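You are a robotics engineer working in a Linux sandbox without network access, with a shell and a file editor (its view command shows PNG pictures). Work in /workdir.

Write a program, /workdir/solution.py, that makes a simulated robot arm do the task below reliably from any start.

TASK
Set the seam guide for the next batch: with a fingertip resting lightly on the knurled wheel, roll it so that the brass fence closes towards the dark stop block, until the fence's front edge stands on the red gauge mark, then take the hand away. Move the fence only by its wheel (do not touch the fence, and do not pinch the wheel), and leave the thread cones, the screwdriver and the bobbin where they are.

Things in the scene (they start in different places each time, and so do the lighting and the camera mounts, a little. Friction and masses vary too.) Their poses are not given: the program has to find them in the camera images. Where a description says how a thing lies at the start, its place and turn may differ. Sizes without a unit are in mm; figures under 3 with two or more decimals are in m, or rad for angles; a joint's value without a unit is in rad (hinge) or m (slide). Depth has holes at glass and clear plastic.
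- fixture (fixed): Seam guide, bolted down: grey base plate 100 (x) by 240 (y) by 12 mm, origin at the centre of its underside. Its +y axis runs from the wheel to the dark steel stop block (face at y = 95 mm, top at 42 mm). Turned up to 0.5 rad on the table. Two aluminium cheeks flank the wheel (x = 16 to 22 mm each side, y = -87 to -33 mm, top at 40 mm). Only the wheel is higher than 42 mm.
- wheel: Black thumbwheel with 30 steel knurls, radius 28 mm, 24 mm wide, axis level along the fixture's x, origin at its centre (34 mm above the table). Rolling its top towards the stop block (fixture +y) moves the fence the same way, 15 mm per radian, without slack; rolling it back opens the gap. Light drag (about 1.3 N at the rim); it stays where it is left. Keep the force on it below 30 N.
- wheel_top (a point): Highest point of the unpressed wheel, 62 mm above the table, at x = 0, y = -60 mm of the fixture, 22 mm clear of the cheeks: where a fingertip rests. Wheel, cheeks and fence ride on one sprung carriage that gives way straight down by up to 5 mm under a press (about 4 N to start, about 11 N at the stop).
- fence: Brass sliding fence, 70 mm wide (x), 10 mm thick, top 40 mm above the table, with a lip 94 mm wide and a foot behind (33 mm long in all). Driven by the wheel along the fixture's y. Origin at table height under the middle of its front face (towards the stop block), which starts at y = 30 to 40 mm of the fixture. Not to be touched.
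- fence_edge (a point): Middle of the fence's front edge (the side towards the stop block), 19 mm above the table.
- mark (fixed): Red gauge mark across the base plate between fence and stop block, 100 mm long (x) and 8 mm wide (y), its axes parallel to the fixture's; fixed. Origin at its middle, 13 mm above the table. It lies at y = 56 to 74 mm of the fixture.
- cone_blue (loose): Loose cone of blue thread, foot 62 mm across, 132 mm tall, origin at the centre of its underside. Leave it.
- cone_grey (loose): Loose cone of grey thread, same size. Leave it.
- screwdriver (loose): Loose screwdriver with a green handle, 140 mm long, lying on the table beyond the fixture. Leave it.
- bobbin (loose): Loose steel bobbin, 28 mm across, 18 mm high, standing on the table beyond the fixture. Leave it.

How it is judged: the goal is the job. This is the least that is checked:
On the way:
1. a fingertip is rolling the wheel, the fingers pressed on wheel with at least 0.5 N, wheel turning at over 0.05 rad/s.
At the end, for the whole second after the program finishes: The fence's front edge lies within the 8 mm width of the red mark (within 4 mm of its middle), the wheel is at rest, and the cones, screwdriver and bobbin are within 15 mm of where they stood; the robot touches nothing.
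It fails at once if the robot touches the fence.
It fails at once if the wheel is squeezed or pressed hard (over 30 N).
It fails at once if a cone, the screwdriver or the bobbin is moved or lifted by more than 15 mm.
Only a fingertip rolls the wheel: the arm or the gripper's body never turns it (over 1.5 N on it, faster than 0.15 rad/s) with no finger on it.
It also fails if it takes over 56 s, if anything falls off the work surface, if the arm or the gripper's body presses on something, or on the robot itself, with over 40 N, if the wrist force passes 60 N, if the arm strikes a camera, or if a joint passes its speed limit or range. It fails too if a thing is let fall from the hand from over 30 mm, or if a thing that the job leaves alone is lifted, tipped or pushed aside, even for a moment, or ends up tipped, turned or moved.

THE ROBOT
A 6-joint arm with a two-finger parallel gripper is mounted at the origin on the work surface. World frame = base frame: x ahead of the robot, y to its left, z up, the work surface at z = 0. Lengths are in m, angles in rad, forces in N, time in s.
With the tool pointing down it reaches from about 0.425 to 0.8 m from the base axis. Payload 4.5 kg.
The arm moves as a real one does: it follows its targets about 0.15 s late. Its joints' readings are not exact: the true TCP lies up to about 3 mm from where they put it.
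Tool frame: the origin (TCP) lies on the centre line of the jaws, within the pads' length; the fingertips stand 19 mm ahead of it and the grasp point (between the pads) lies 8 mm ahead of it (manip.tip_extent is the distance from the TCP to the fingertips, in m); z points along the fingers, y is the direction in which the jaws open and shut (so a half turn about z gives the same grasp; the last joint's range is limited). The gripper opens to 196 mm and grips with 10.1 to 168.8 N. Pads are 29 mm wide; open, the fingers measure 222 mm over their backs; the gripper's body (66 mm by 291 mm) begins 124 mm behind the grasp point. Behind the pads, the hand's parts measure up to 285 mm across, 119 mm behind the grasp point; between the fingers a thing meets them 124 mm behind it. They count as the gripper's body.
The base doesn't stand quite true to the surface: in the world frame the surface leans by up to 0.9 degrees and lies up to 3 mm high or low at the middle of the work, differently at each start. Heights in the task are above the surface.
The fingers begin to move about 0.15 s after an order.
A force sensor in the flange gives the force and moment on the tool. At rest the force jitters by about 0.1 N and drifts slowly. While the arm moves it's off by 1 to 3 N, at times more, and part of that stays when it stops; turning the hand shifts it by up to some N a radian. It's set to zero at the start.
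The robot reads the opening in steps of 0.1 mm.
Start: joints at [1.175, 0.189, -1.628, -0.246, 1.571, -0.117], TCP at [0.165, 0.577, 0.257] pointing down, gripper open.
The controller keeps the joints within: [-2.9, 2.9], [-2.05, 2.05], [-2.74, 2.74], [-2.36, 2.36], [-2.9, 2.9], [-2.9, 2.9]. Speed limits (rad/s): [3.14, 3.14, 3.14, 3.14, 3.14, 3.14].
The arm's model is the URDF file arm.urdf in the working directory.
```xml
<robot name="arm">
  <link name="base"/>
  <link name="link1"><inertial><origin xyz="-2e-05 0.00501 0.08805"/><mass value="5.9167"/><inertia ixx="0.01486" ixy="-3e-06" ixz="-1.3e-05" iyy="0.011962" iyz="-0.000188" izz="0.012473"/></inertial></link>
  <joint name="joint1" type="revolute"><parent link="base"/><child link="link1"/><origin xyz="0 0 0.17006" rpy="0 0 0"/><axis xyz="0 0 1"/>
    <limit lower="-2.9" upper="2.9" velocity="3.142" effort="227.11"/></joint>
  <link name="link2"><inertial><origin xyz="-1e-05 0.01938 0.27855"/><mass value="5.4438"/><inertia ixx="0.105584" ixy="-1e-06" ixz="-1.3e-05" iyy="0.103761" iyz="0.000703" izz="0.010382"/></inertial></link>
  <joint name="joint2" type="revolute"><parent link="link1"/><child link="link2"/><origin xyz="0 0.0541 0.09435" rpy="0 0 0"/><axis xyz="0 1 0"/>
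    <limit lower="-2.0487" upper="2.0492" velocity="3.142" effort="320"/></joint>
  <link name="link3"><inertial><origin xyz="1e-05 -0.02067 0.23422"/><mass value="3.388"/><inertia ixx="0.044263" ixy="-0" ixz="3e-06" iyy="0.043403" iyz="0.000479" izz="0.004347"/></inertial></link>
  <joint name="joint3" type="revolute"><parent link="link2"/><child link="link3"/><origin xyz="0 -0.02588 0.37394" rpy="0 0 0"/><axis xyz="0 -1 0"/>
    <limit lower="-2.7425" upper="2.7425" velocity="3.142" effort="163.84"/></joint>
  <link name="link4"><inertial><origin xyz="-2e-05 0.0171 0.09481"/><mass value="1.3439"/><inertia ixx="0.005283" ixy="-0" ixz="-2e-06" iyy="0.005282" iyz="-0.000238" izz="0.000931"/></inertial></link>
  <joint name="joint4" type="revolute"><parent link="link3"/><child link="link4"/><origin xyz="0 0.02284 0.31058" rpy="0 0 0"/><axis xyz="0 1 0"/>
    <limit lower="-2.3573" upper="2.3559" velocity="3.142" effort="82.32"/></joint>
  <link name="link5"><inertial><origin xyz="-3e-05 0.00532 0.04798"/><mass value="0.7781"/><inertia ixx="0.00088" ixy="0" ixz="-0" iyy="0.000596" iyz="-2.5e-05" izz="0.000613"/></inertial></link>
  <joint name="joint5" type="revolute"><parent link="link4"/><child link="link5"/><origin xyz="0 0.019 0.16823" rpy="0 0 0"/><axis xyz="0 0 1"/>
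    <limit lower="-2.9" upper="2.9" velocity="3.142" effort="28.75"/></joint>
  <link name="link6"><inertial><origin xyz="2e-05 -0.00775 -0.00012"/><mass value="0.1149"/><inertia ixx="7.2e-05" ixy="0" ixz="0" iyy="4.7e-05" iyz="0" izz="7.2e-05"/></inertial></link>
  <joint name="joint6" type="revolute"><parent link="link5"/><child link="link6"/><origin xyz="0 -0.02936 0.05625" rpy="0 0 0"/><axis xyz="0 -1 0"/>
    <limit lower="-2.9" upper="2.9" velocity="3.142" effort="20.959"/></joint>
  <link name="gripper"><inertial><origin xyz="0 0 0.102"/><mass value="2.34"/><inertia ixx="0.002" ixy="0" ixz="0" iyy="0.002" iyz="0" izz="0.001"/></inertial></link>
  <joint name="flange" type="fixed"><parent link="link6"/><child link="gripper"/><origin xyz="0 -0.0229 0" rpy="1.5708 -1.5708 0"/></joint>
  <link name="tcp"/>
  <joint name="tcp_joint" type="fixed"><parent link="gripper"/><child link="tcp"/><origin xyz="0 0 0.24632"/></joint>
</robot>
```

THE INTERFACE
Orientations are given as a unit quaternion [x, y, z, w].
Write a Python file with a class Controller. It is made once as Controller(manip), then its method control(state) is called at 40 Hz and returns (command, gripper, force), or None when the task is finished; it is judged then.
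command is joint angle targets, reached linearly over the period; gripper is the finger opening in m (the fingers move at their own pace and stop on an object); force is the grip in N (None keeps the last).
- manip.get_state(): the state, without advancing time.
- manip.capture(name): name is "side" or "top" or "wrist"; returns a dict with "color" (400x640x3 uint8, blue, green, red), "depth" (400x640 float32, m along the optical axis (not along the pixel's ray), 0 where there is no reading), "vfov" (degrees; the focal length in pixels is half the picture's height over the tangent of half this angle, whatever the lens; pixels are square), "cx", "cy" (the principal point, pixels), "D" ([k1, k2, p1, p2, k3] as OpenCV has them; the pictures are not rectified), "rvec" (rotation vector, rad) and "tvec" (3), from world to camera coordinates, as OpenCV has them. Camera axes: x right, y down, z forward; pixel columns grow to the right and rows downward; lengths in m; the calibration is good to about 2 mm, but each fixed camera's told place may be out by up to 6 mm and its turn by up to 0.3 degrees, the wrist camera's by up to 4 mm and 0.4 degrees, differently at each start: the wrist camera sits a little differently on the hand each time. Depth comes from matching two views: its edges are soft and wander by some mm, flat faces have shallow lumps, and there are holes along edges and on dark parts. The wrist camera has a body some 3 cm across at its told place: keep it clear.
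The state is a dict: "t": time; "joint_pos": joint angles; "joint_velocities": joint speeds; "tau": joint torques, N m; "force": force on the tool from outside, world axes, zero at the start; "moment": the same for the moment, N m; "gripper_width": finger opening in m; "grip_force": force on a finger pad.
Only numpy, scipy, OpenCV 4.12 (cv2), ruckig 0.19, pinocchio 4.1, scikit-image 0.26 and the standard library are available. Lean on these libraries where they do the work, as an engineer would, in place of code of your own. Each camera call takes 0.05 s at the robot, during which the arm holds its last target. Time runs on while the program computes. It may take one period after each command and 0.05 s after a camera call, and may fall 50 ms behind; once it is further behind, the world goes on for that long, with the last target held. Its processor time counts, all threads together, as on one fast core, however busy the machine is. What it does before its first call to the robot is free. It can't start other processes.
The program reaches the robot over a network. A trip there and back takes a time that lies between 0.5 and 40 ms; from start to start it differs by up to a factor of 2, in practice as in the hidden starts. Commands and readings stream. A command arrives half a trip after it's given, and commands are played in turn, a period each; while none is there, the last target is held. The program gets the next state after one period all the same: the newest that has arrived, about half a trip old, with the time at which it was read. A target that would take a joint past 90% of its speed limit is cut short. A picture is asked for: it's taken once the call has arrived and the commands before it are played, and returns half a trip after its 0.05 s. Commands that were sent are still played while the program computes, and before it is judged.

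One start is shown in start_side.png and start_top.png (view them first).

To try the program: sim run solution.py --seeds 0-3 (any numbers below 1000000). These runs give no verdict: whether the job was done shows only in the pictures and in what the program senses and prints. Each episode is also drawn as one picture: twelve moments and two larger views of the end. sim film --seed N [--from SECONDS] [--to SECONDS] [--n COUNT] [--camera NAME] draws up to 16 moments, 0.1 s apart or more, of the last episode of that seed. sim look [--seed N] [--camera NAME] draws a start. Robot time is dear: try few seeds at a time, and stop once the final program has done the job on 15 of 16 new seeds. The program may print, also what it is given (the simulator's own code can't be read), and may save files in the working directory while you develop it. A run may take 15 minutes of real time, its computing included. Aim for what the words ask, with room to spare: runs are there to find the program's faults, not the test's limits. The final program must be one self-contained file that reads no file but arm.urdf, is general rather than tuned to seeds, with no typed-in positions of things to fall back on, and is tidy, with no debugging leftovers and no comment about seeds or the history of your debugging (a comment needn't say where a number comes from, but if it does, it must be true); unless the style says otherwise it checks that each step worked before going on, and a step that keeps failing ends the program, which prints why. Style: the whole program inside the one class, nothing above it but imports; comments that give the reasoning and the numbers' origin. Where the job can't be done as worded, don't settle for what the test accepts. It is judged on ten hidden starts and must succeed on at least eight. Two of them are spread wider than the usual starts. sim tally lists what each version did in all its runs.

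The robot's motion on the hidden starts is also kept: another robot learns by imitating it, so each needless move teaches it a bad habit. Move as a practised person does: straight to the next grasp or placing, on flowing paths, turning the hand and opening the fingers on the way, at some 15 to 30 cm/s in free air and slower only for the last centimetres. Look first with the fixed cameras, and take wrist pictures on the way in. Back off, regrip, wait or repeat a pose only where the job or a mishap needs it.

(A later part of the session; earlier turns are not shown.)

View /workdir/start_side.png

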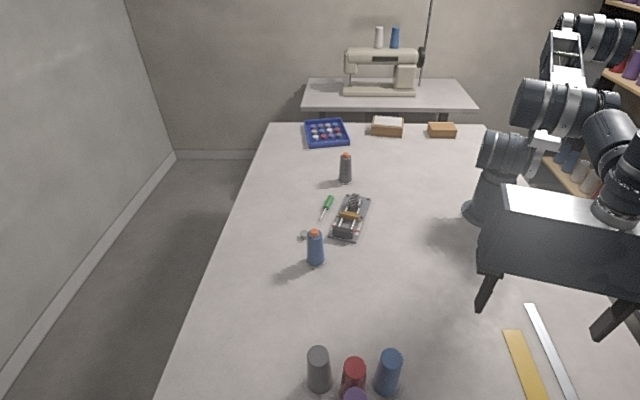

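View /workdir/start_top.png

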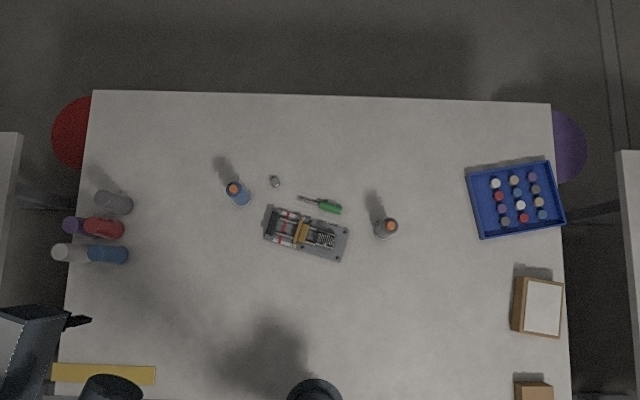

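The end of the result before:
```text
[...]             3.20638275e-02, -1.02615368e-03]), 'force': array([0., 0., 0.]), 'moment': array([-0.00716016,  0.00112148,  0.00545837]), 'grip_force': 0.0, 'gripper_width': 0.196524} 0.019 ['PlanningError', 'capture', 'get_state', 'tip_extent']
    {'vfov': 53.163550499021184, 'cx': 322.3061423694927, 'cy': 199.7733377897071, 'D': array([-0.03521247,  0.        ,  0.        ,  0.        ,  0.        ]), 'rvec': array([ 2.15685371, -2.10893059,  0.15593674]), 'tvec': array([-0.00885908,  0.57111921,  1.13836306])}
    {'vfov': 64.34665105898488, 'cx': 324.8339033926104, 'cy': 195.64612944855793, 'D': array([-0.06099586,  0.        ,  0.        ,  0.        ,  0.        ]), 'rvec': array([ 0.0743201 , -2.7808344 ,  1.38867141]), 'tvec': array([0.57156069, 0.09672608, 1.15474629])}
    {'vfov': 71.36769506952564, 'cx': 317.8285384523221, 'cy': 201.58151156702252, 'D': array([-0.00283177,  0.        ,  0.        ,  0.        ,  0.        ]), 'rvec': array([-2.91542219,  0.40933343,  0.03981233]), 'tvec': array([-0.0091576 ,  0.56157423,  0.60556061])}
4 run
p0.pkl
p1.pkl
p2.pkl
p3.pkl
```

```bash
cd /workdir; cat > u.py <<'E'
import numpy as np, cv2, pickle, pinocchio as pin
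np.set_printoptions(precision=4,suppress=True,linewidth=160)
M=pin.buildModelFromUrdf('arm.urdf'); Dd=M.createData(); F=M.getFrameId('tcp')
def fk(q):
    pin.framesForwardKinematics(M,Dd,np.array(q)); return Dd.oMf[F].homogeneous.copy()
def K(c):
    f=200/np.tan(np.radians(c['vfov'])/2); return np.array([[f,0,c['cx']],[0,f,c['cy']],[0,0,1]])
def T(c):
    R=cv2.Rodrigues(c['rvec'])[0]; t=np.eye(4); t[:3,:3]=R.T; t[:3,3]=-R.T@c['tvec']; return t
def cloud(c):
    u,v=np.meshgrid(np.arange(640.),np.arange(400.))
    n=cv2.undistortPoints(np.stack([u,v],-1).reshape(-1,1,2),K(c),c['D']).reshape(400,640,2)
    p=np.concatenate([n,np.ones((400,640,1))],-1)*c['depth'][...,None]
    t=T(c); return p@t[:3,:3].T+t[:3,3]
E
cat > a.py <<'E'
from u import *
rows=[]
for k in range(4):
    d=pickle.load(open(f'data/p{k}.pkl','rb'))
    X=fk(d['state']['joint_pos'])
    if k==0: print(X); print(np.linalg.inv(X)@T(d['wrist'])); print(T(d['top']),T(d['side']))
    c=d['top']; P=cloud(c)
    h=np.clip((P[...,2]+.01)/.09*255,0,255).astype('u1'); h=cv2.applyColorMap(h,cv2.COLORMAP_TURBO); h[c['depth']==0]=0
    rows.append(np.hstack([cv2.resize(x[150:310,200:420],None,fx=3,fy=3,interpolation=cv2.INTER_CUBIC) for x in (c['color'],h)]))
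    c=d['wrist'];P=cloud(c); Q=(P-X[:3,3])@X[:3,:3]
    m=(c['depth']>0)&(Q[...,2]>-.02)&(Q[...,2]<.05)
    for s in(1,-1):
        q=Q[m&(Q[...,1]*s>0.05)&(abs(Q[...,0])<.05)]; print(len(q), np.percentile(q,[2,50,98],axis=0).T.ravel() if len(q) else '')
cv2.imwrite('v.png',np.vstack(rows))
h=np.clip(c['depth']/.7*255,0,255).astype('u1'); h=cv2.applyColorMap(h,cv2.COLORMAP_TURBO); h[c['depth']==0]=0
cv2.imwrite('w.png',cv2.resize(np.vstack([c['color'],h]),None,fx=2,fy=2))
E
python3 a.py
```

View /workdir/v.png

View /workdir/w.png

```text
[[ 0.2752  0.9614 -0.0005  0.1649]
 [ 0.9614 -0.2752 -0.0011  0.5765]
 [-0.0012 -0.0002 -1.      0.2569]
 [ 0.      0.      0.      1.    ]]
[[-0.0001 -0.9804 -0.1969  0.0702]
 [ 1.     -0.0003  0.0008  0.0089]
 [-0.0009 -0.1969  0.9804 -0.2255]
 [ 0.      0.      0.      1.    ]]
[[-0.0199 -0.986   0.1653  0.3932]
 [-0.9998  0.0202 -0.0001 -0.0069]
 [-0.0032 -0.1653 -0.9862  1.2154]
 [ 0.      0.      0.      1.    ]] [[-0.9995 -0.0154  0.0262  0.5566]
 [-0.03    0.626  -0.7792  0.8906]
 [-0.0044 -0.7796 -0.6262  0.7878]
 [ 0.      0.      0.      1.    ]]
652 [-0.0197  0.003   0.012   0.0939  0.0953  0.1197 -0.019  -0.003   0.0387]
812 [-0.0171  0.002   0.0121 -0.1413 -0.1025 -0.1012 -0.0195 -0.0028  0.0362]
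649 [-0.0154  0.0056  0.0138  0.0964  0.0981  0.1252 -0.0192 -0.002   0.0348]
729 [-0.0167  0.0036  0.0144 -0.1356 -0.0997 -0.0983 -0.0193 -0.0041  0.0384]
671 [-0.0201  0.0013  0.0104  0.0976  0.0992  0.1327 -0.0195 -0.0008  0.036 ]
820 [-0.0176  0.0014  0.011  -0.1294 -0.0988 -0.0975 -0.0194 -0.0029  0.0319]
631 [-0.0202  0.0031  0.012   0.0972  0.0987  0.1291 -0.0193 -0.0026  0.0361]
747 [-0.0192  0.0018  0.0116 -0.132  -0.0981 -0.0966 -0.0193 -0.0039  0.0327]
```

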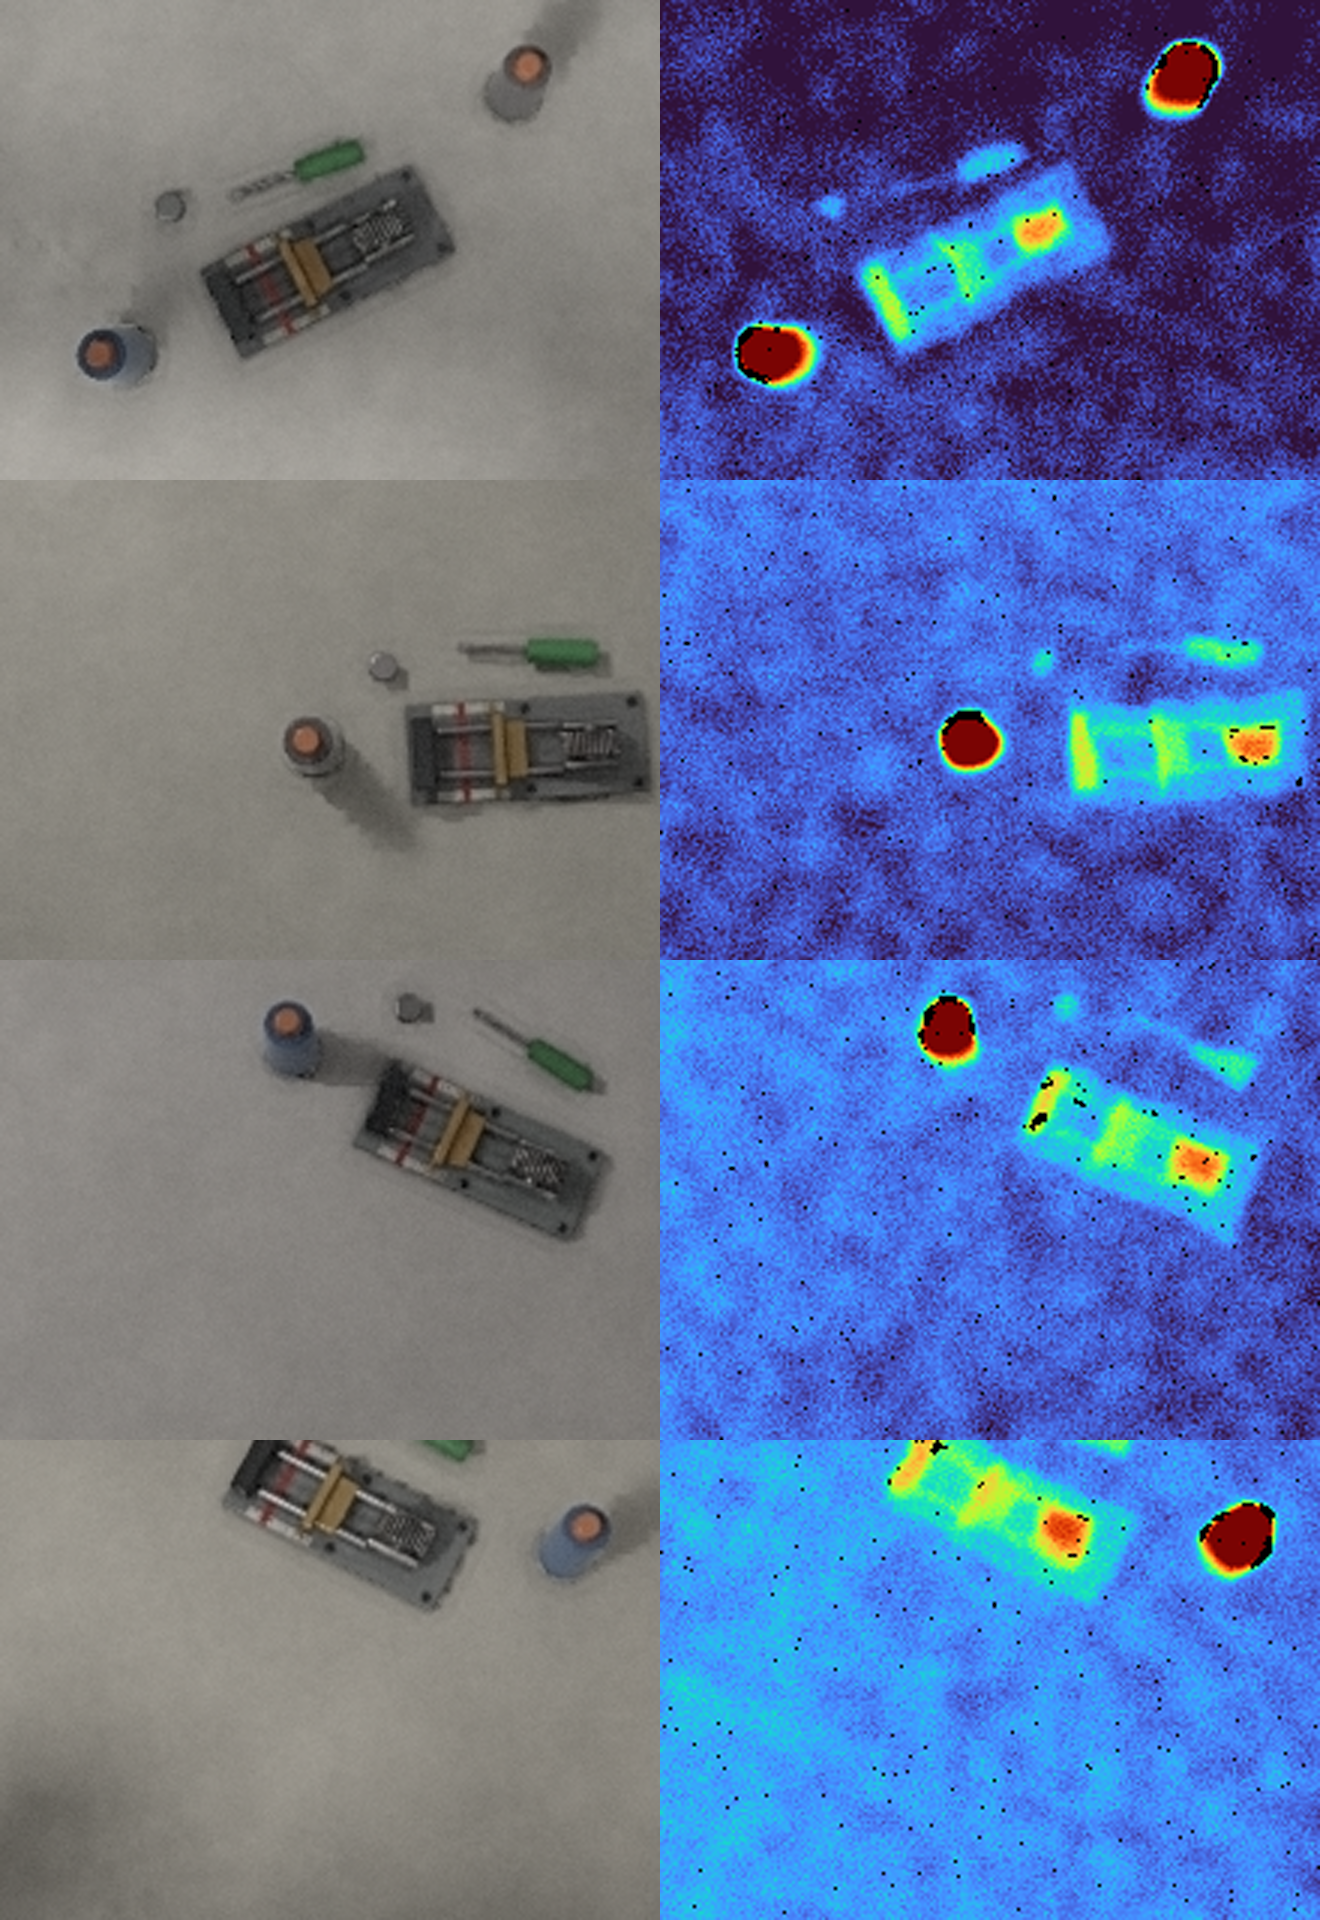

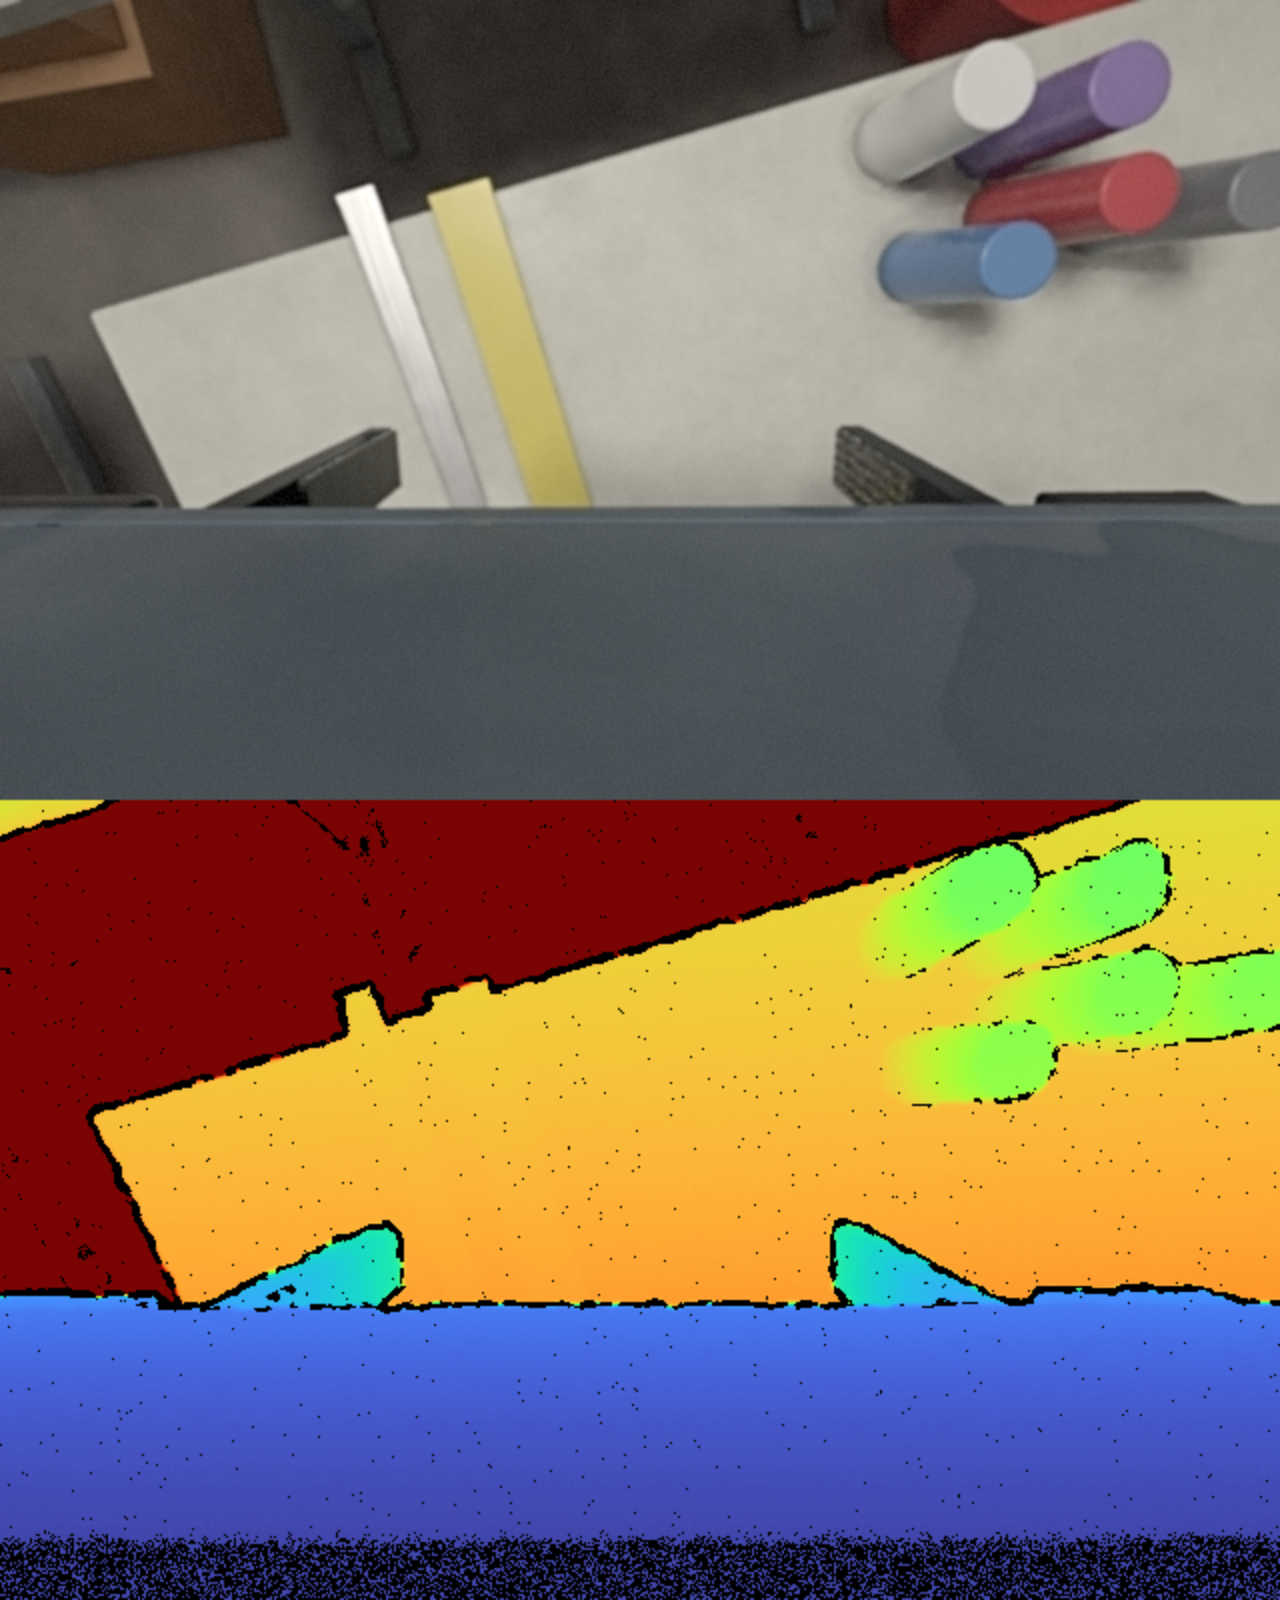

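```bash
cd /workdir; cat > coarse.py <<'E'
from u import *
import time
def locate(c):
    P=cloud(c); ok=c['depth']>0
    r=np.hypot(P[...,0],P[...,1])
    ok&=(r>.3)&(r<.95)&(P[...,0]>.3)&(abs(P[...,1])<.45)
    p=P[ok]; s=p[abs(p[:,2])<.03][::7]
    A=np.c_[s[:,:2],np.ones(len(s))]; keep=np.ones(len(s),bool)
    for tol in(.01,.006,.004,.004):
        pl=np.linalg.lstsq(A[keep],s[keep,2],rcond=None)[0]; keep=abs(A@pl-s[:,2])<tol
    h=p[:,2]-p[:,:2]@pl[:2]-pl[2]
    cell=.004; ij=((p[:,:2]-[.3,-.45])/cell).astype(int); n=(170,226)
    S=np.zeros(n);C=np.zeros(n); g=(h>-.02)&(h<.075); np.add.at(S,tuple(ij[g].T),h[g]); np.add.at(C,tuple(ij[g].T),1)
    H=(cv2.GaussianBlur(S,(0,0),.7)/(cv2.GaussianBlur(C,(0,0),.7)+1e-3)).astype('f4')
    best=(-1,)
    a=np.arange(-35,36)*cell; X,Y=np.meshgrid(a,a,indexing='ij')
    for yaw in np.arange(-1,1.01,.04):
        x=X*np.cos(yaw)+Y*np.sin(yaw); y=-X*np.sin(yaw)+Y*np.cos(yaw)
        t=np.zeros_like(X)
        for w,y0,y1,z in[(.05,-.12,.12,.012),(.045,.095,.113,.042),(.035,.01,.035,.036),(.022,-.087,-.033,.04),(.012,-.08,-.04,.058)]:
            t[(abs(x)<w)&(y>y0)&(y<y1)]=z
        m=cv2.matchTemplate(H,cv2.GaussianBlur(t,(0,0),1).astype('f4'),cv2.TM_CCOEFF)
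        _,v,_,l=cv2.minMaxLoc(m)
        if v>best[0]: best=(v,.3+(l[1]+35.5)*cell,-.45+(l[0]+35.5)*cell,yaw)
    return best,pl
if __name__=='__main__':
  for k in range(4):
    d=pickle.load(open(f'data/p{k}.pkl','rb')); t=time.time(); print(locate(d['top']),time.time()-t)
E
python3 coarse.py
{ cat u.py; sed -n '/^def locate/,/return best/p' coarse.py; cat <<'E'
def ik(Tt,q):
    q=q.copy()
    for _ in range(20):
        pin.framesForwardKinematics(M,Dd,q); e=pin.log6(Dd.oMf[F].actInv(pin.SE3(Tt))).vector
        if np.linalg.norm(e)<1e-6: break
        q+=np.linalg.solve(pin.computeFrameJacobian(M,Dd,q,F),e)
    return q
def pose(v):
    t=np.eye(4); c,s=np.cos(v[3]),np.sin(v[3]); t[:3,:3]=[[-s,c,0],[c,s,0],[0,0,-1]]; t[:3,3]=v[:3]; return t
class Controller:
    def __init__(s,m): s.m=m; s.g=s.run()
    def control(s,st): s.st=st; return next(s.g,None)
    def mv(s,v,T):
        a=s.v; n=int(T*40)
        for i in range(1,n+1):
            u=i/n; s.q=ik(pose(a+(v-a)*(10*u**3-15*u**4+6*u**5)),s.q); yield s.q,0.,10.
        s.v=v
        for i in range(14): yield s.q,0.,10.
    def run(s):
        out={'top':s.m.capture('top'),'w':[]}; (v,x,y,yaw),pl=locate(out['top']); out['fix']=(x,y,yaw,pl)
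        s.q=s.st['joint_pos']; X=fk(s.q); s.v=np.r_[X[:3,3],np.arctan2(-X[0,0],X[1,0])]
        w=np.array([x,y])-.06*np.array([-np.sin(yaw),np.cos(yaw)])
        for z,T_ in((.2,3),(.14,.8),(.10,.7)):
            yield from s.mv(np.r_[w,z,yaw],T_)
            out['w'].append((s.m.capture('wrist'),s.st)); print(s.st['force'],s.st['gripper_width'])
        out['side']=s.m.capture('side')
        pickle.dump(out,open(f'data/h{int(x*1000)}.pkl','wb'))
E
} > probe2.py; sim run probe2.py --seeds 0-1; ls data
```

```text
((0.5625715851783752, 0.486, 0.03999999999999998, np.float64(0.4400000000000013)), array([-0.0135,  0.0049, -0.0011])) 0.07752275466918945
((0.5352942943572998, 0.46199999999999997, -0.15600000000000003, np.float64(0.08000000000000096)), array([ 0.0144,  0.0008, -0.0071])) 0.059091806411743164
((0.5596092343330383, 0.5660000000000001, -0.136, np.float64(-0.39999999999999947)), array([ 0.0061,  0.0117, -0.0017])) 0.054107666015625
((0.5549817681312561, 0.6779999999999999, -0.0040000000000000036, np.float64(-0.5199999999999996)), array([-0.0011,  0.0095,  0.0072])) 0.05455207824707031
seed 0: ran (7.19 s)
  peaks (forces smoothed over 0.04 s; joint_speed as a share of its limit): {'wrist_N': 1.28, 'joint_speed': 0.32}
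  printed:
    [ 1.216  -0.5364 -0.2955] 0.0005149999999999999
    [ 1.092  -0.6608 -0.054 ] 0.0005149999999999999
    [ 1.6421 -0.4916 -0.0088] 0.0005149999999999999
seed 1: ran (7.16 s)
  peaks (forces smoothed over 0.04 s; joint_speed as a share of its limit): {'wrist_N': 1.29, 'joint_speed': 0.45}
  printed:
    [1.9732 3.7666 0.1568] 0.0005149999999999999
    [ 1.7846  2.9713 -0.1663] 0.0005149999999999999
    [1.7334 3.3663 0.4847] 0.0005149999999999999
seed 0 drawn, picture: /workdir/pics/film_6_0.png
seed 1 drawn, picture: /workdir/pics/film_6_1.png
2 run
h486.pkl
h677.pkl
p0.pkl
p1.pkl
p2.pkl
p3.pkl
```

```bash
cd /workdir; cat > a.py <<'E'
from u import *
cols=[]
for k in ('h486','h677'):
    d=pickle.load(open(f'data/{k}.pkl','rb')); rows=[]
    for c,st in d['w']:
        rows.append(cv2.resize(c['color'][0:260,200:420],None,fx=3,fy=3,interpolation=cv2.INTER_CUBIC))
    cols.append(np.hstack(rows))
cv2.imwrite('v.png',np.vstack(cols))
c=d['w'][2][0];P=cloud(c)
h=np.clip((P[...,2]+.01)/.12*255,0,255).astype('u1'); h=cv2.applyColorMap(h,cv2.COLORMAP_TURBO); h[c['depth']==0]=0
cv2.imwrite('w.png',np.hstack([cv2.resize(x[50:260,240:380],None,fx=6,fy=6,interpolation=cv2.INTER_CUBIC) for x in(c['color'],h)]))
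E
python3 a.py
```

View /workdir/v.png

View /workdir/w.png

View /workdir/pics/film_6_0.png

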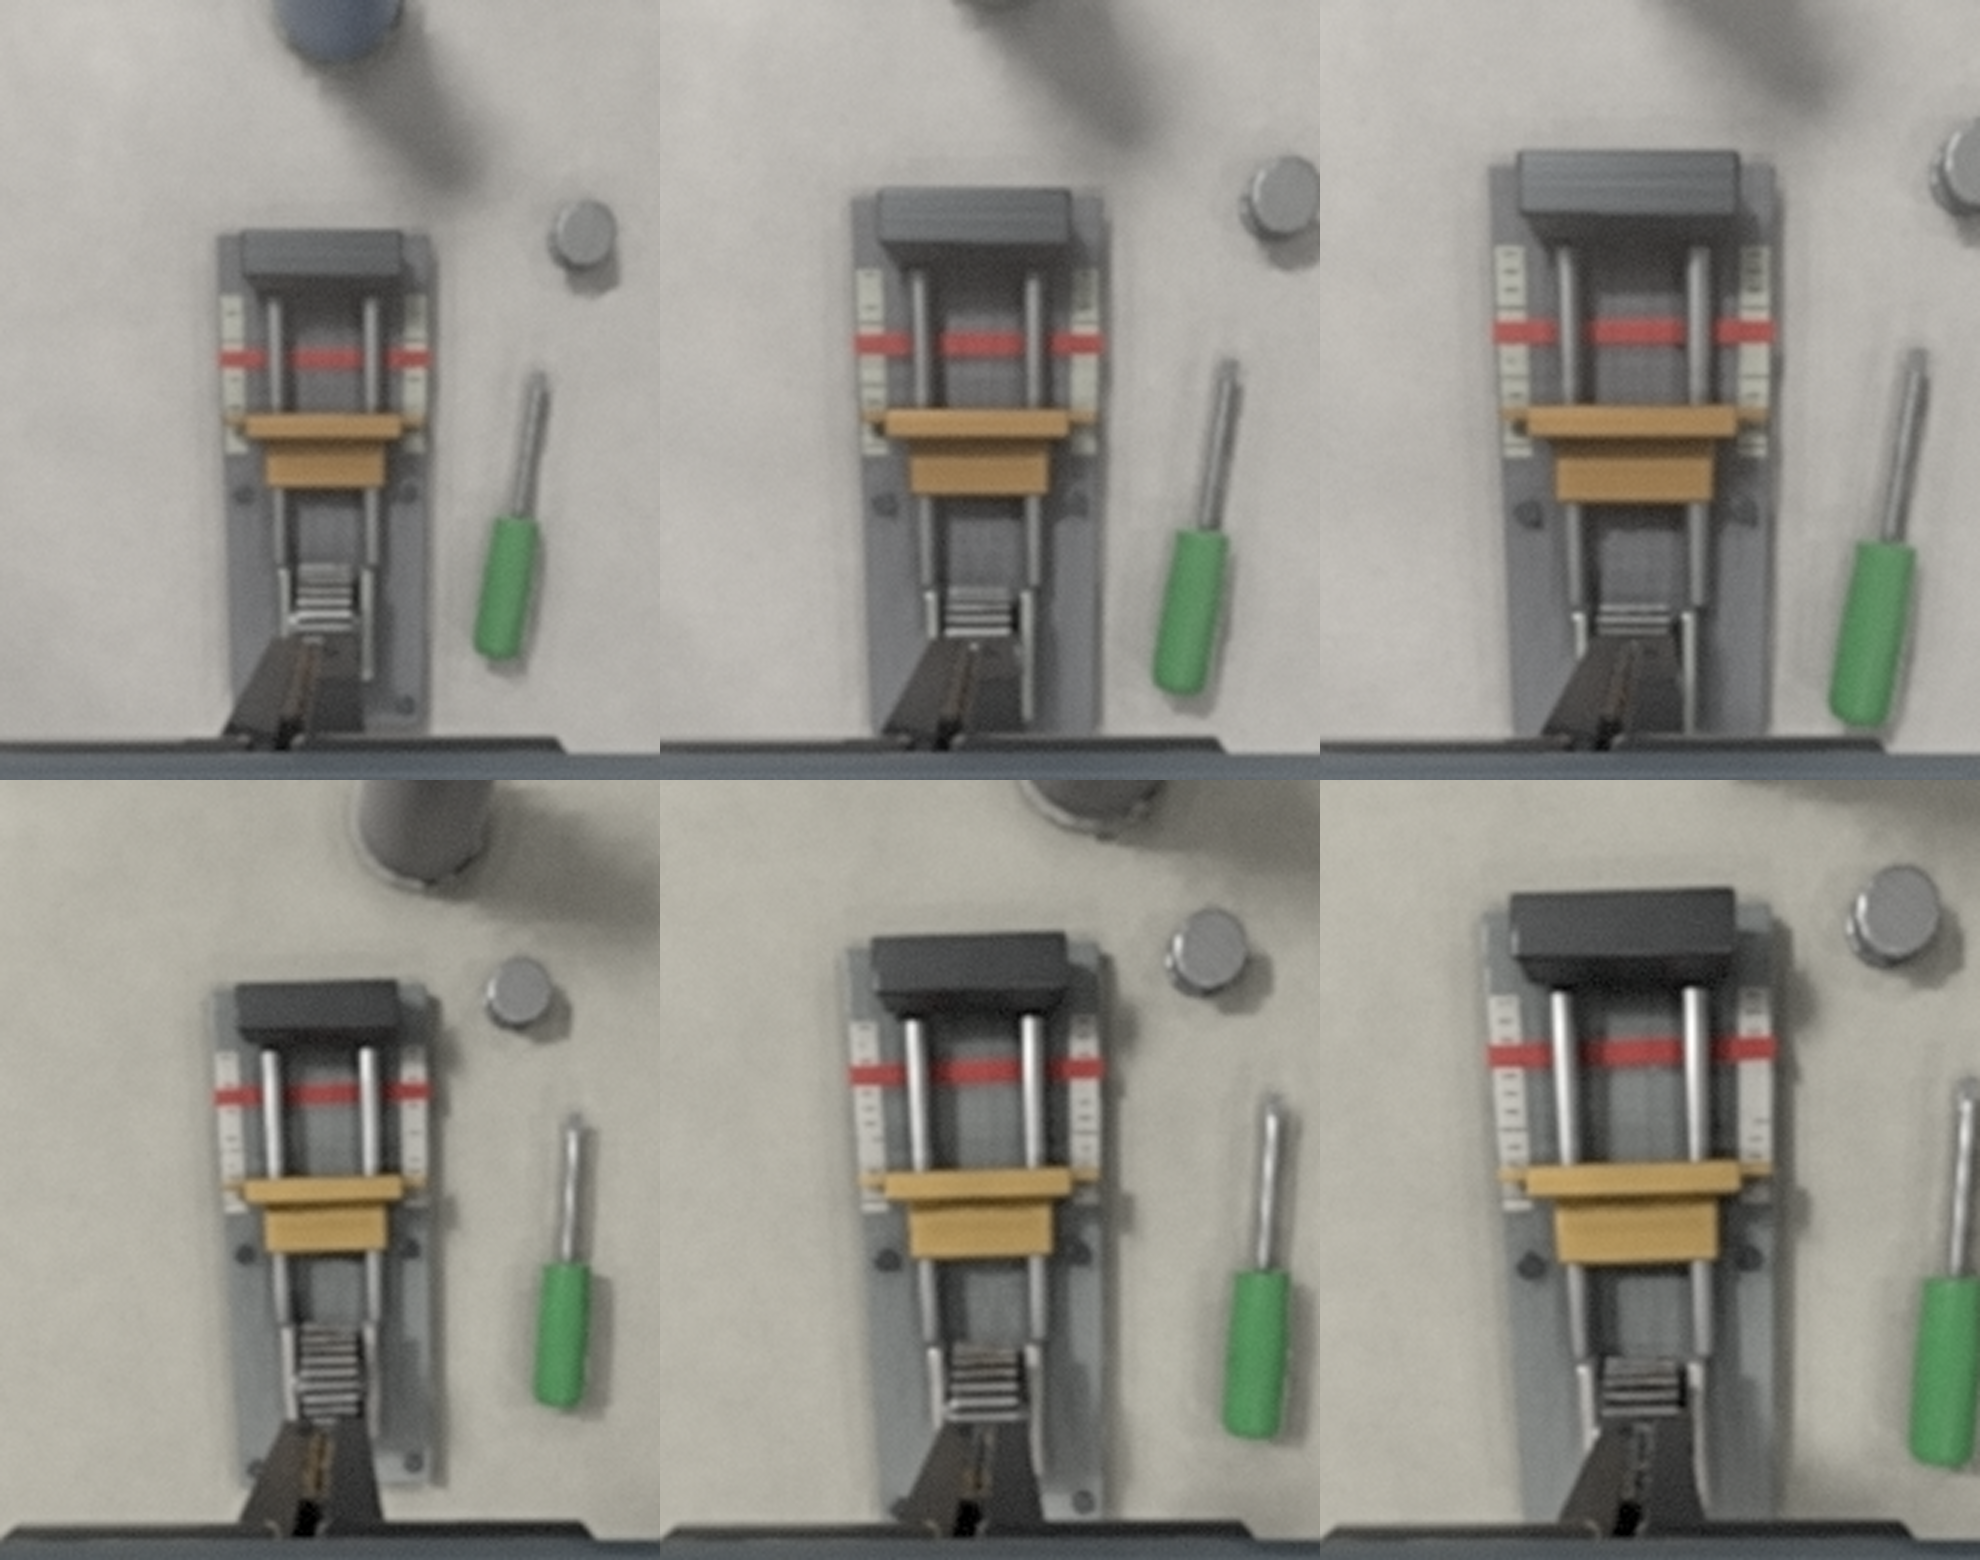

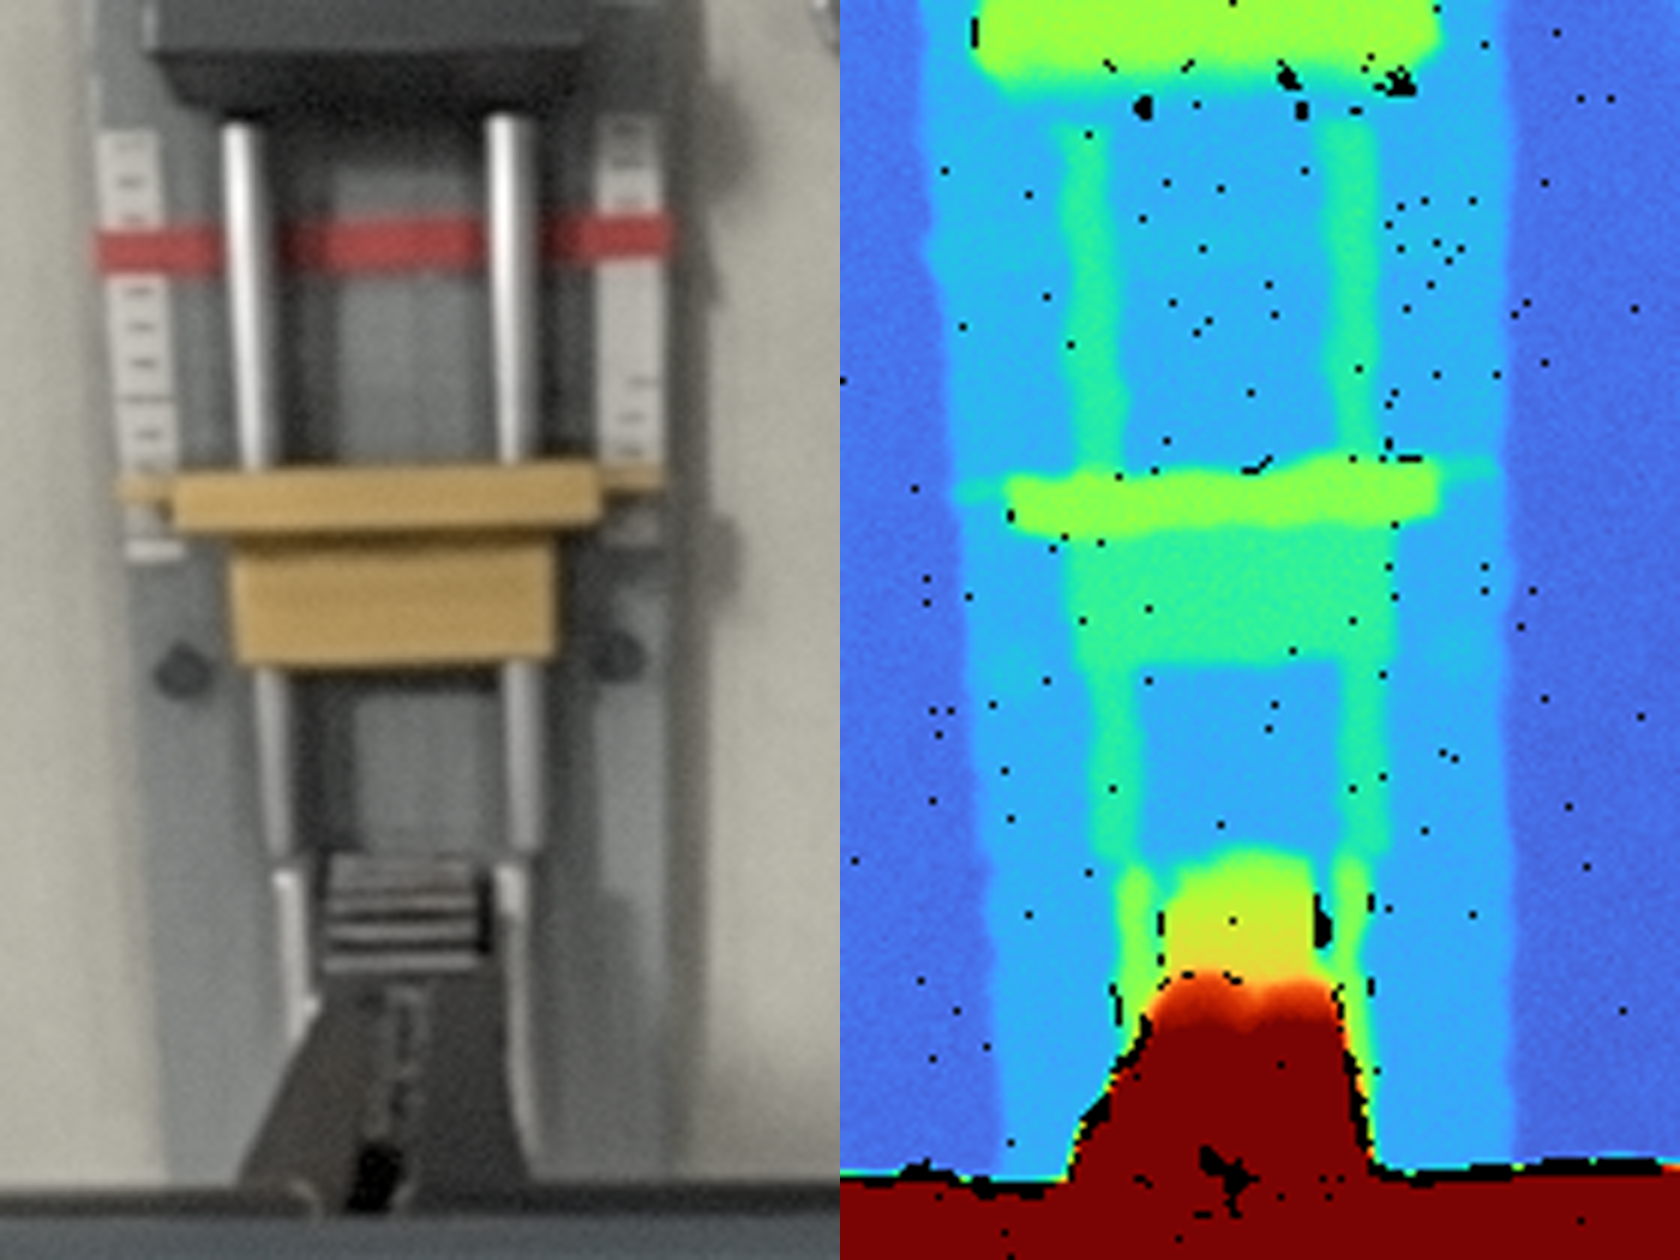

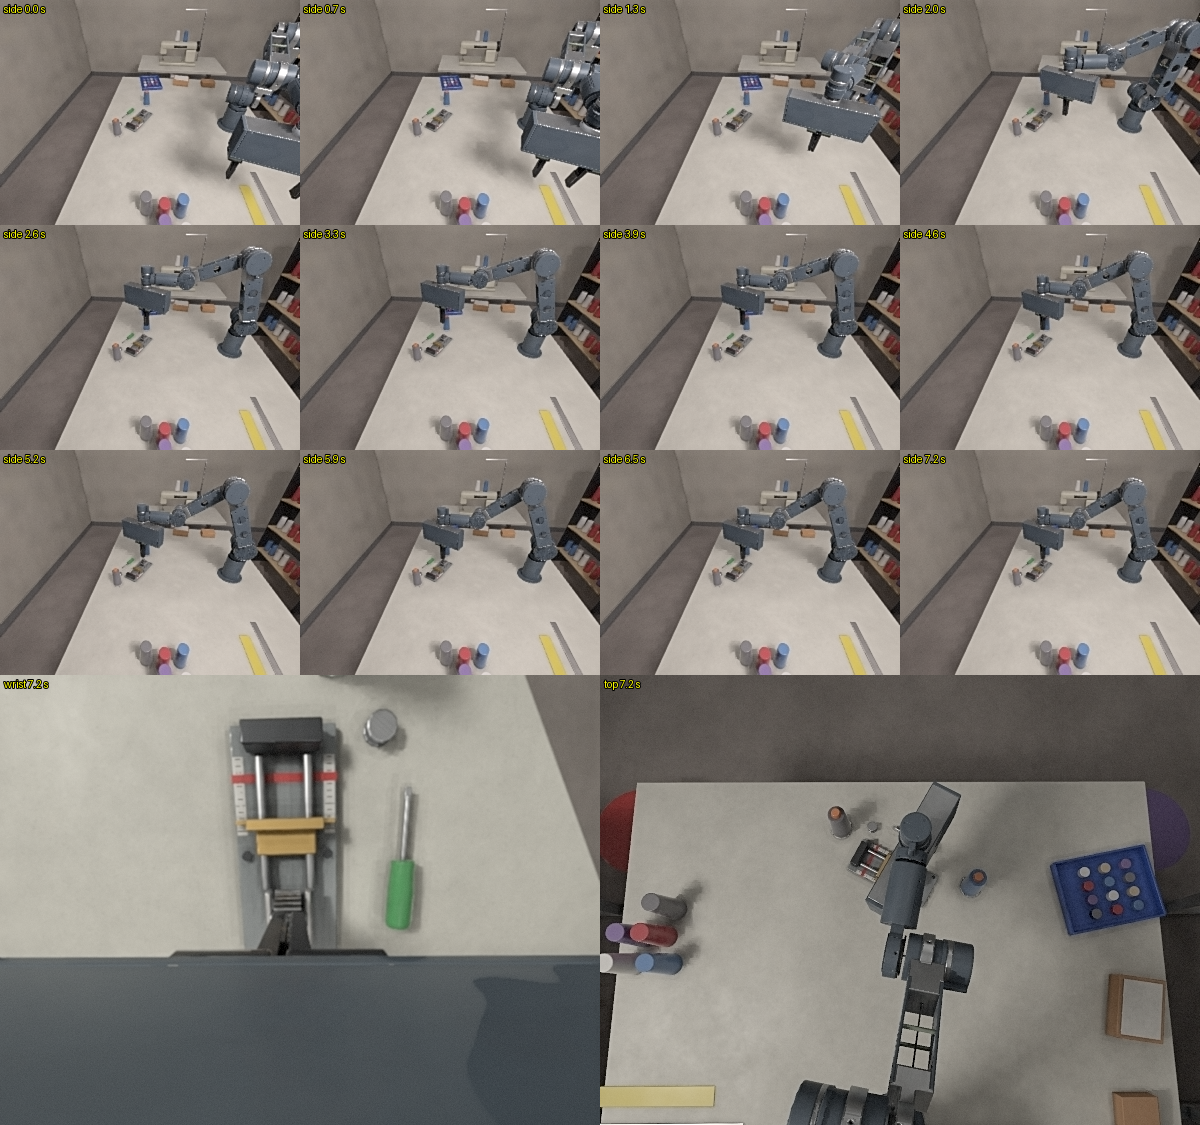

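```bash
cd /workdir; cat > a.py <<'E'
from u import *
ims=[]
for k in ('h486','h677'):
    d=pickle.load(open(f'data/{k}.pkl','rb')); x,y,yaw,pl=d['fix']; print(d['fix'])
    R=np.array([[np.cos(yaw),-np.sin(yaw),0],[np.sin(yaw),np.cos(yaw),0],[0,0,1]])
    for c,st in d['w']:
        P=cloud(c); ok=c['depth']>0; X=fk(st['joint_pos'])
        Q=(P-X[:3,3])@X[:3,:3]
        print('cam',(np.linalg.inv(X)@T(c))[:3,3])
        for z0 in np.arange(-.03,.025,.01):
            q=Q[ok&(abs(Q[...,2]-z0)<.005)&(abs(Q[...,1])<.03)&(abs(Q[...,0])<.03)]
            if len(q) and c is d['w'][0][0]: print('  ',round(z0,3),len(q),np.percentile(q[:,0],[10,50,90])*1e3,np.percentile(q[:,1],[3,50,97])*1e3)
        L=(P[ok]-[x,y,0])@R
        s=L[(abs(L[:,2])<.02)&(abs(L[:,0])>.06)&(abs(L[:,0])<.2)&(abs(L[:,1])<.2)]
        A=np.c_[s[:,:2],np.ones(len(s))]; keep=np.ones(len(s),bool)
        for tol in(.006,.004,.003,.003):
            p=np.linalg.lstsq(A[keep],s[keep,2],rcond=None)[0]; keep=abs(A@p-s[:,2])<tol
        print('plane',p, 'top',pl[:2]@R[:2,:2],pl@[x,y,1])
        L[:,2]-=L[:,:2]@p[:2]+p[2]
        if c is d['w'][0][0]:
            im=np.full((400,1200,3),255,'u1')
            for g in range(-120,130,10): cv2.line(im,(600+g*4,0),(600+g*4,400),(200,200,200) if g else (0,0,0),1)
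            for g in range(0,80,10): cv2.line(im,(0,350-g*4),(1200,350-g*4),(200,200,200),1)
            for m,col in((abs(L[:,0])<.008,(255,0,0)),(abs(abs(L[:,0])-.02)<.003,(0,0,255))):
              for q in L[m]: cv2.circle(im,(int(600+q[1]*4000),int(350-q[2]*4000)),1,col,-1)
            ims.append(im)
cv2.imwrite('v.png',np.vstack(ims))
E
python3 a.py
```

View /workdir/v.png

```text
(0.486, 0.03999999999999998, np.float64(0.4400000000000013), array([-0.0135,  0.0049, -0.0011]))
cam [ 0.0702  0.0089 -0.2255]
   -0.03 146 [ 9.8114 11.2282 11.8676] [-17.8149  -3.6923   7.7133]
   -0.02 129 [10.1279 11.1752 12.0904] [-18.3185  -5.1104   7.6304]
   -0.01 115 [10.3361 11.699  12.253 ] [-18.5482  -5.3498   7.5926]
   0.0 91 [10.6342 11.7159 12.3864] [-17.1614  -4.809    7.5493]
   0.01 63 [ 7.3843 11.6225 12.1781] [-18.4697  -2.2057   8.3551]
   0.02 27 [ 7.9713 10.4786 11.2144] [-21.1675  -5.4081   7.6345]
plane [-0.0082  0.0022  0.0011] top [-0.0101  0.0102] -0.007426691748948045
cam [ 0.0702  0.0089 -0.2255]
plane [-0.0081  0.0019  0.0011] top [-0.0101  0.0102] -0.007426691748948045
cam [ 0.0702  0.0089 -0.2255]
plane [-0.0082  0.0019  0.0011] top [-0.0101  0.0102] -0.007426691748948045
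(0.6779999999999999, -0.0040000000000000036, np.float64(-0.5199999999999996), array([-0.0011,  0.0095,  0.0072]))
cam [ 0.0702  0.0089 -0.2254]
   -0.03 155 [10.0864 11.5422 12.1881] [-13.7724   0.9667  12.779 ]
   -0.02 125 [ 8.9441 11.75   12.3105] [-16.8134   0.6866  13.2604]
   -0.01 105 [ 8.7028 11.3973 12.1005] [-15.2276  -0.5546  14.0468]
   0.0 99 [10.2632 11.4389 12.5376] [-12.1084  -1.4438  12.5874]
   0.01 45 [ 7.9268 11.1488 12.7041] [-13.8175  -1.8865  12.3854]
   0.02 28 [-0.1001  8.6986 10.7201] [-20.1463  -2.9947  12.0975]
plane [-0.0076  0.0077  0.0069] top [-0.0057  0.0077] 0.006453579555037559
cam [ 0.0702  0.0089 -0.2254]
plane [-0.0075  0.0076  0.0065] top [-0.0057  0.0077] 0.006453579555037559
cam [ 0.0702  0.0089 -0.2254]
plane [-0.0076  0.0076  0.0061] top [-0.0057  0.0077] 0.006453579555037559
```

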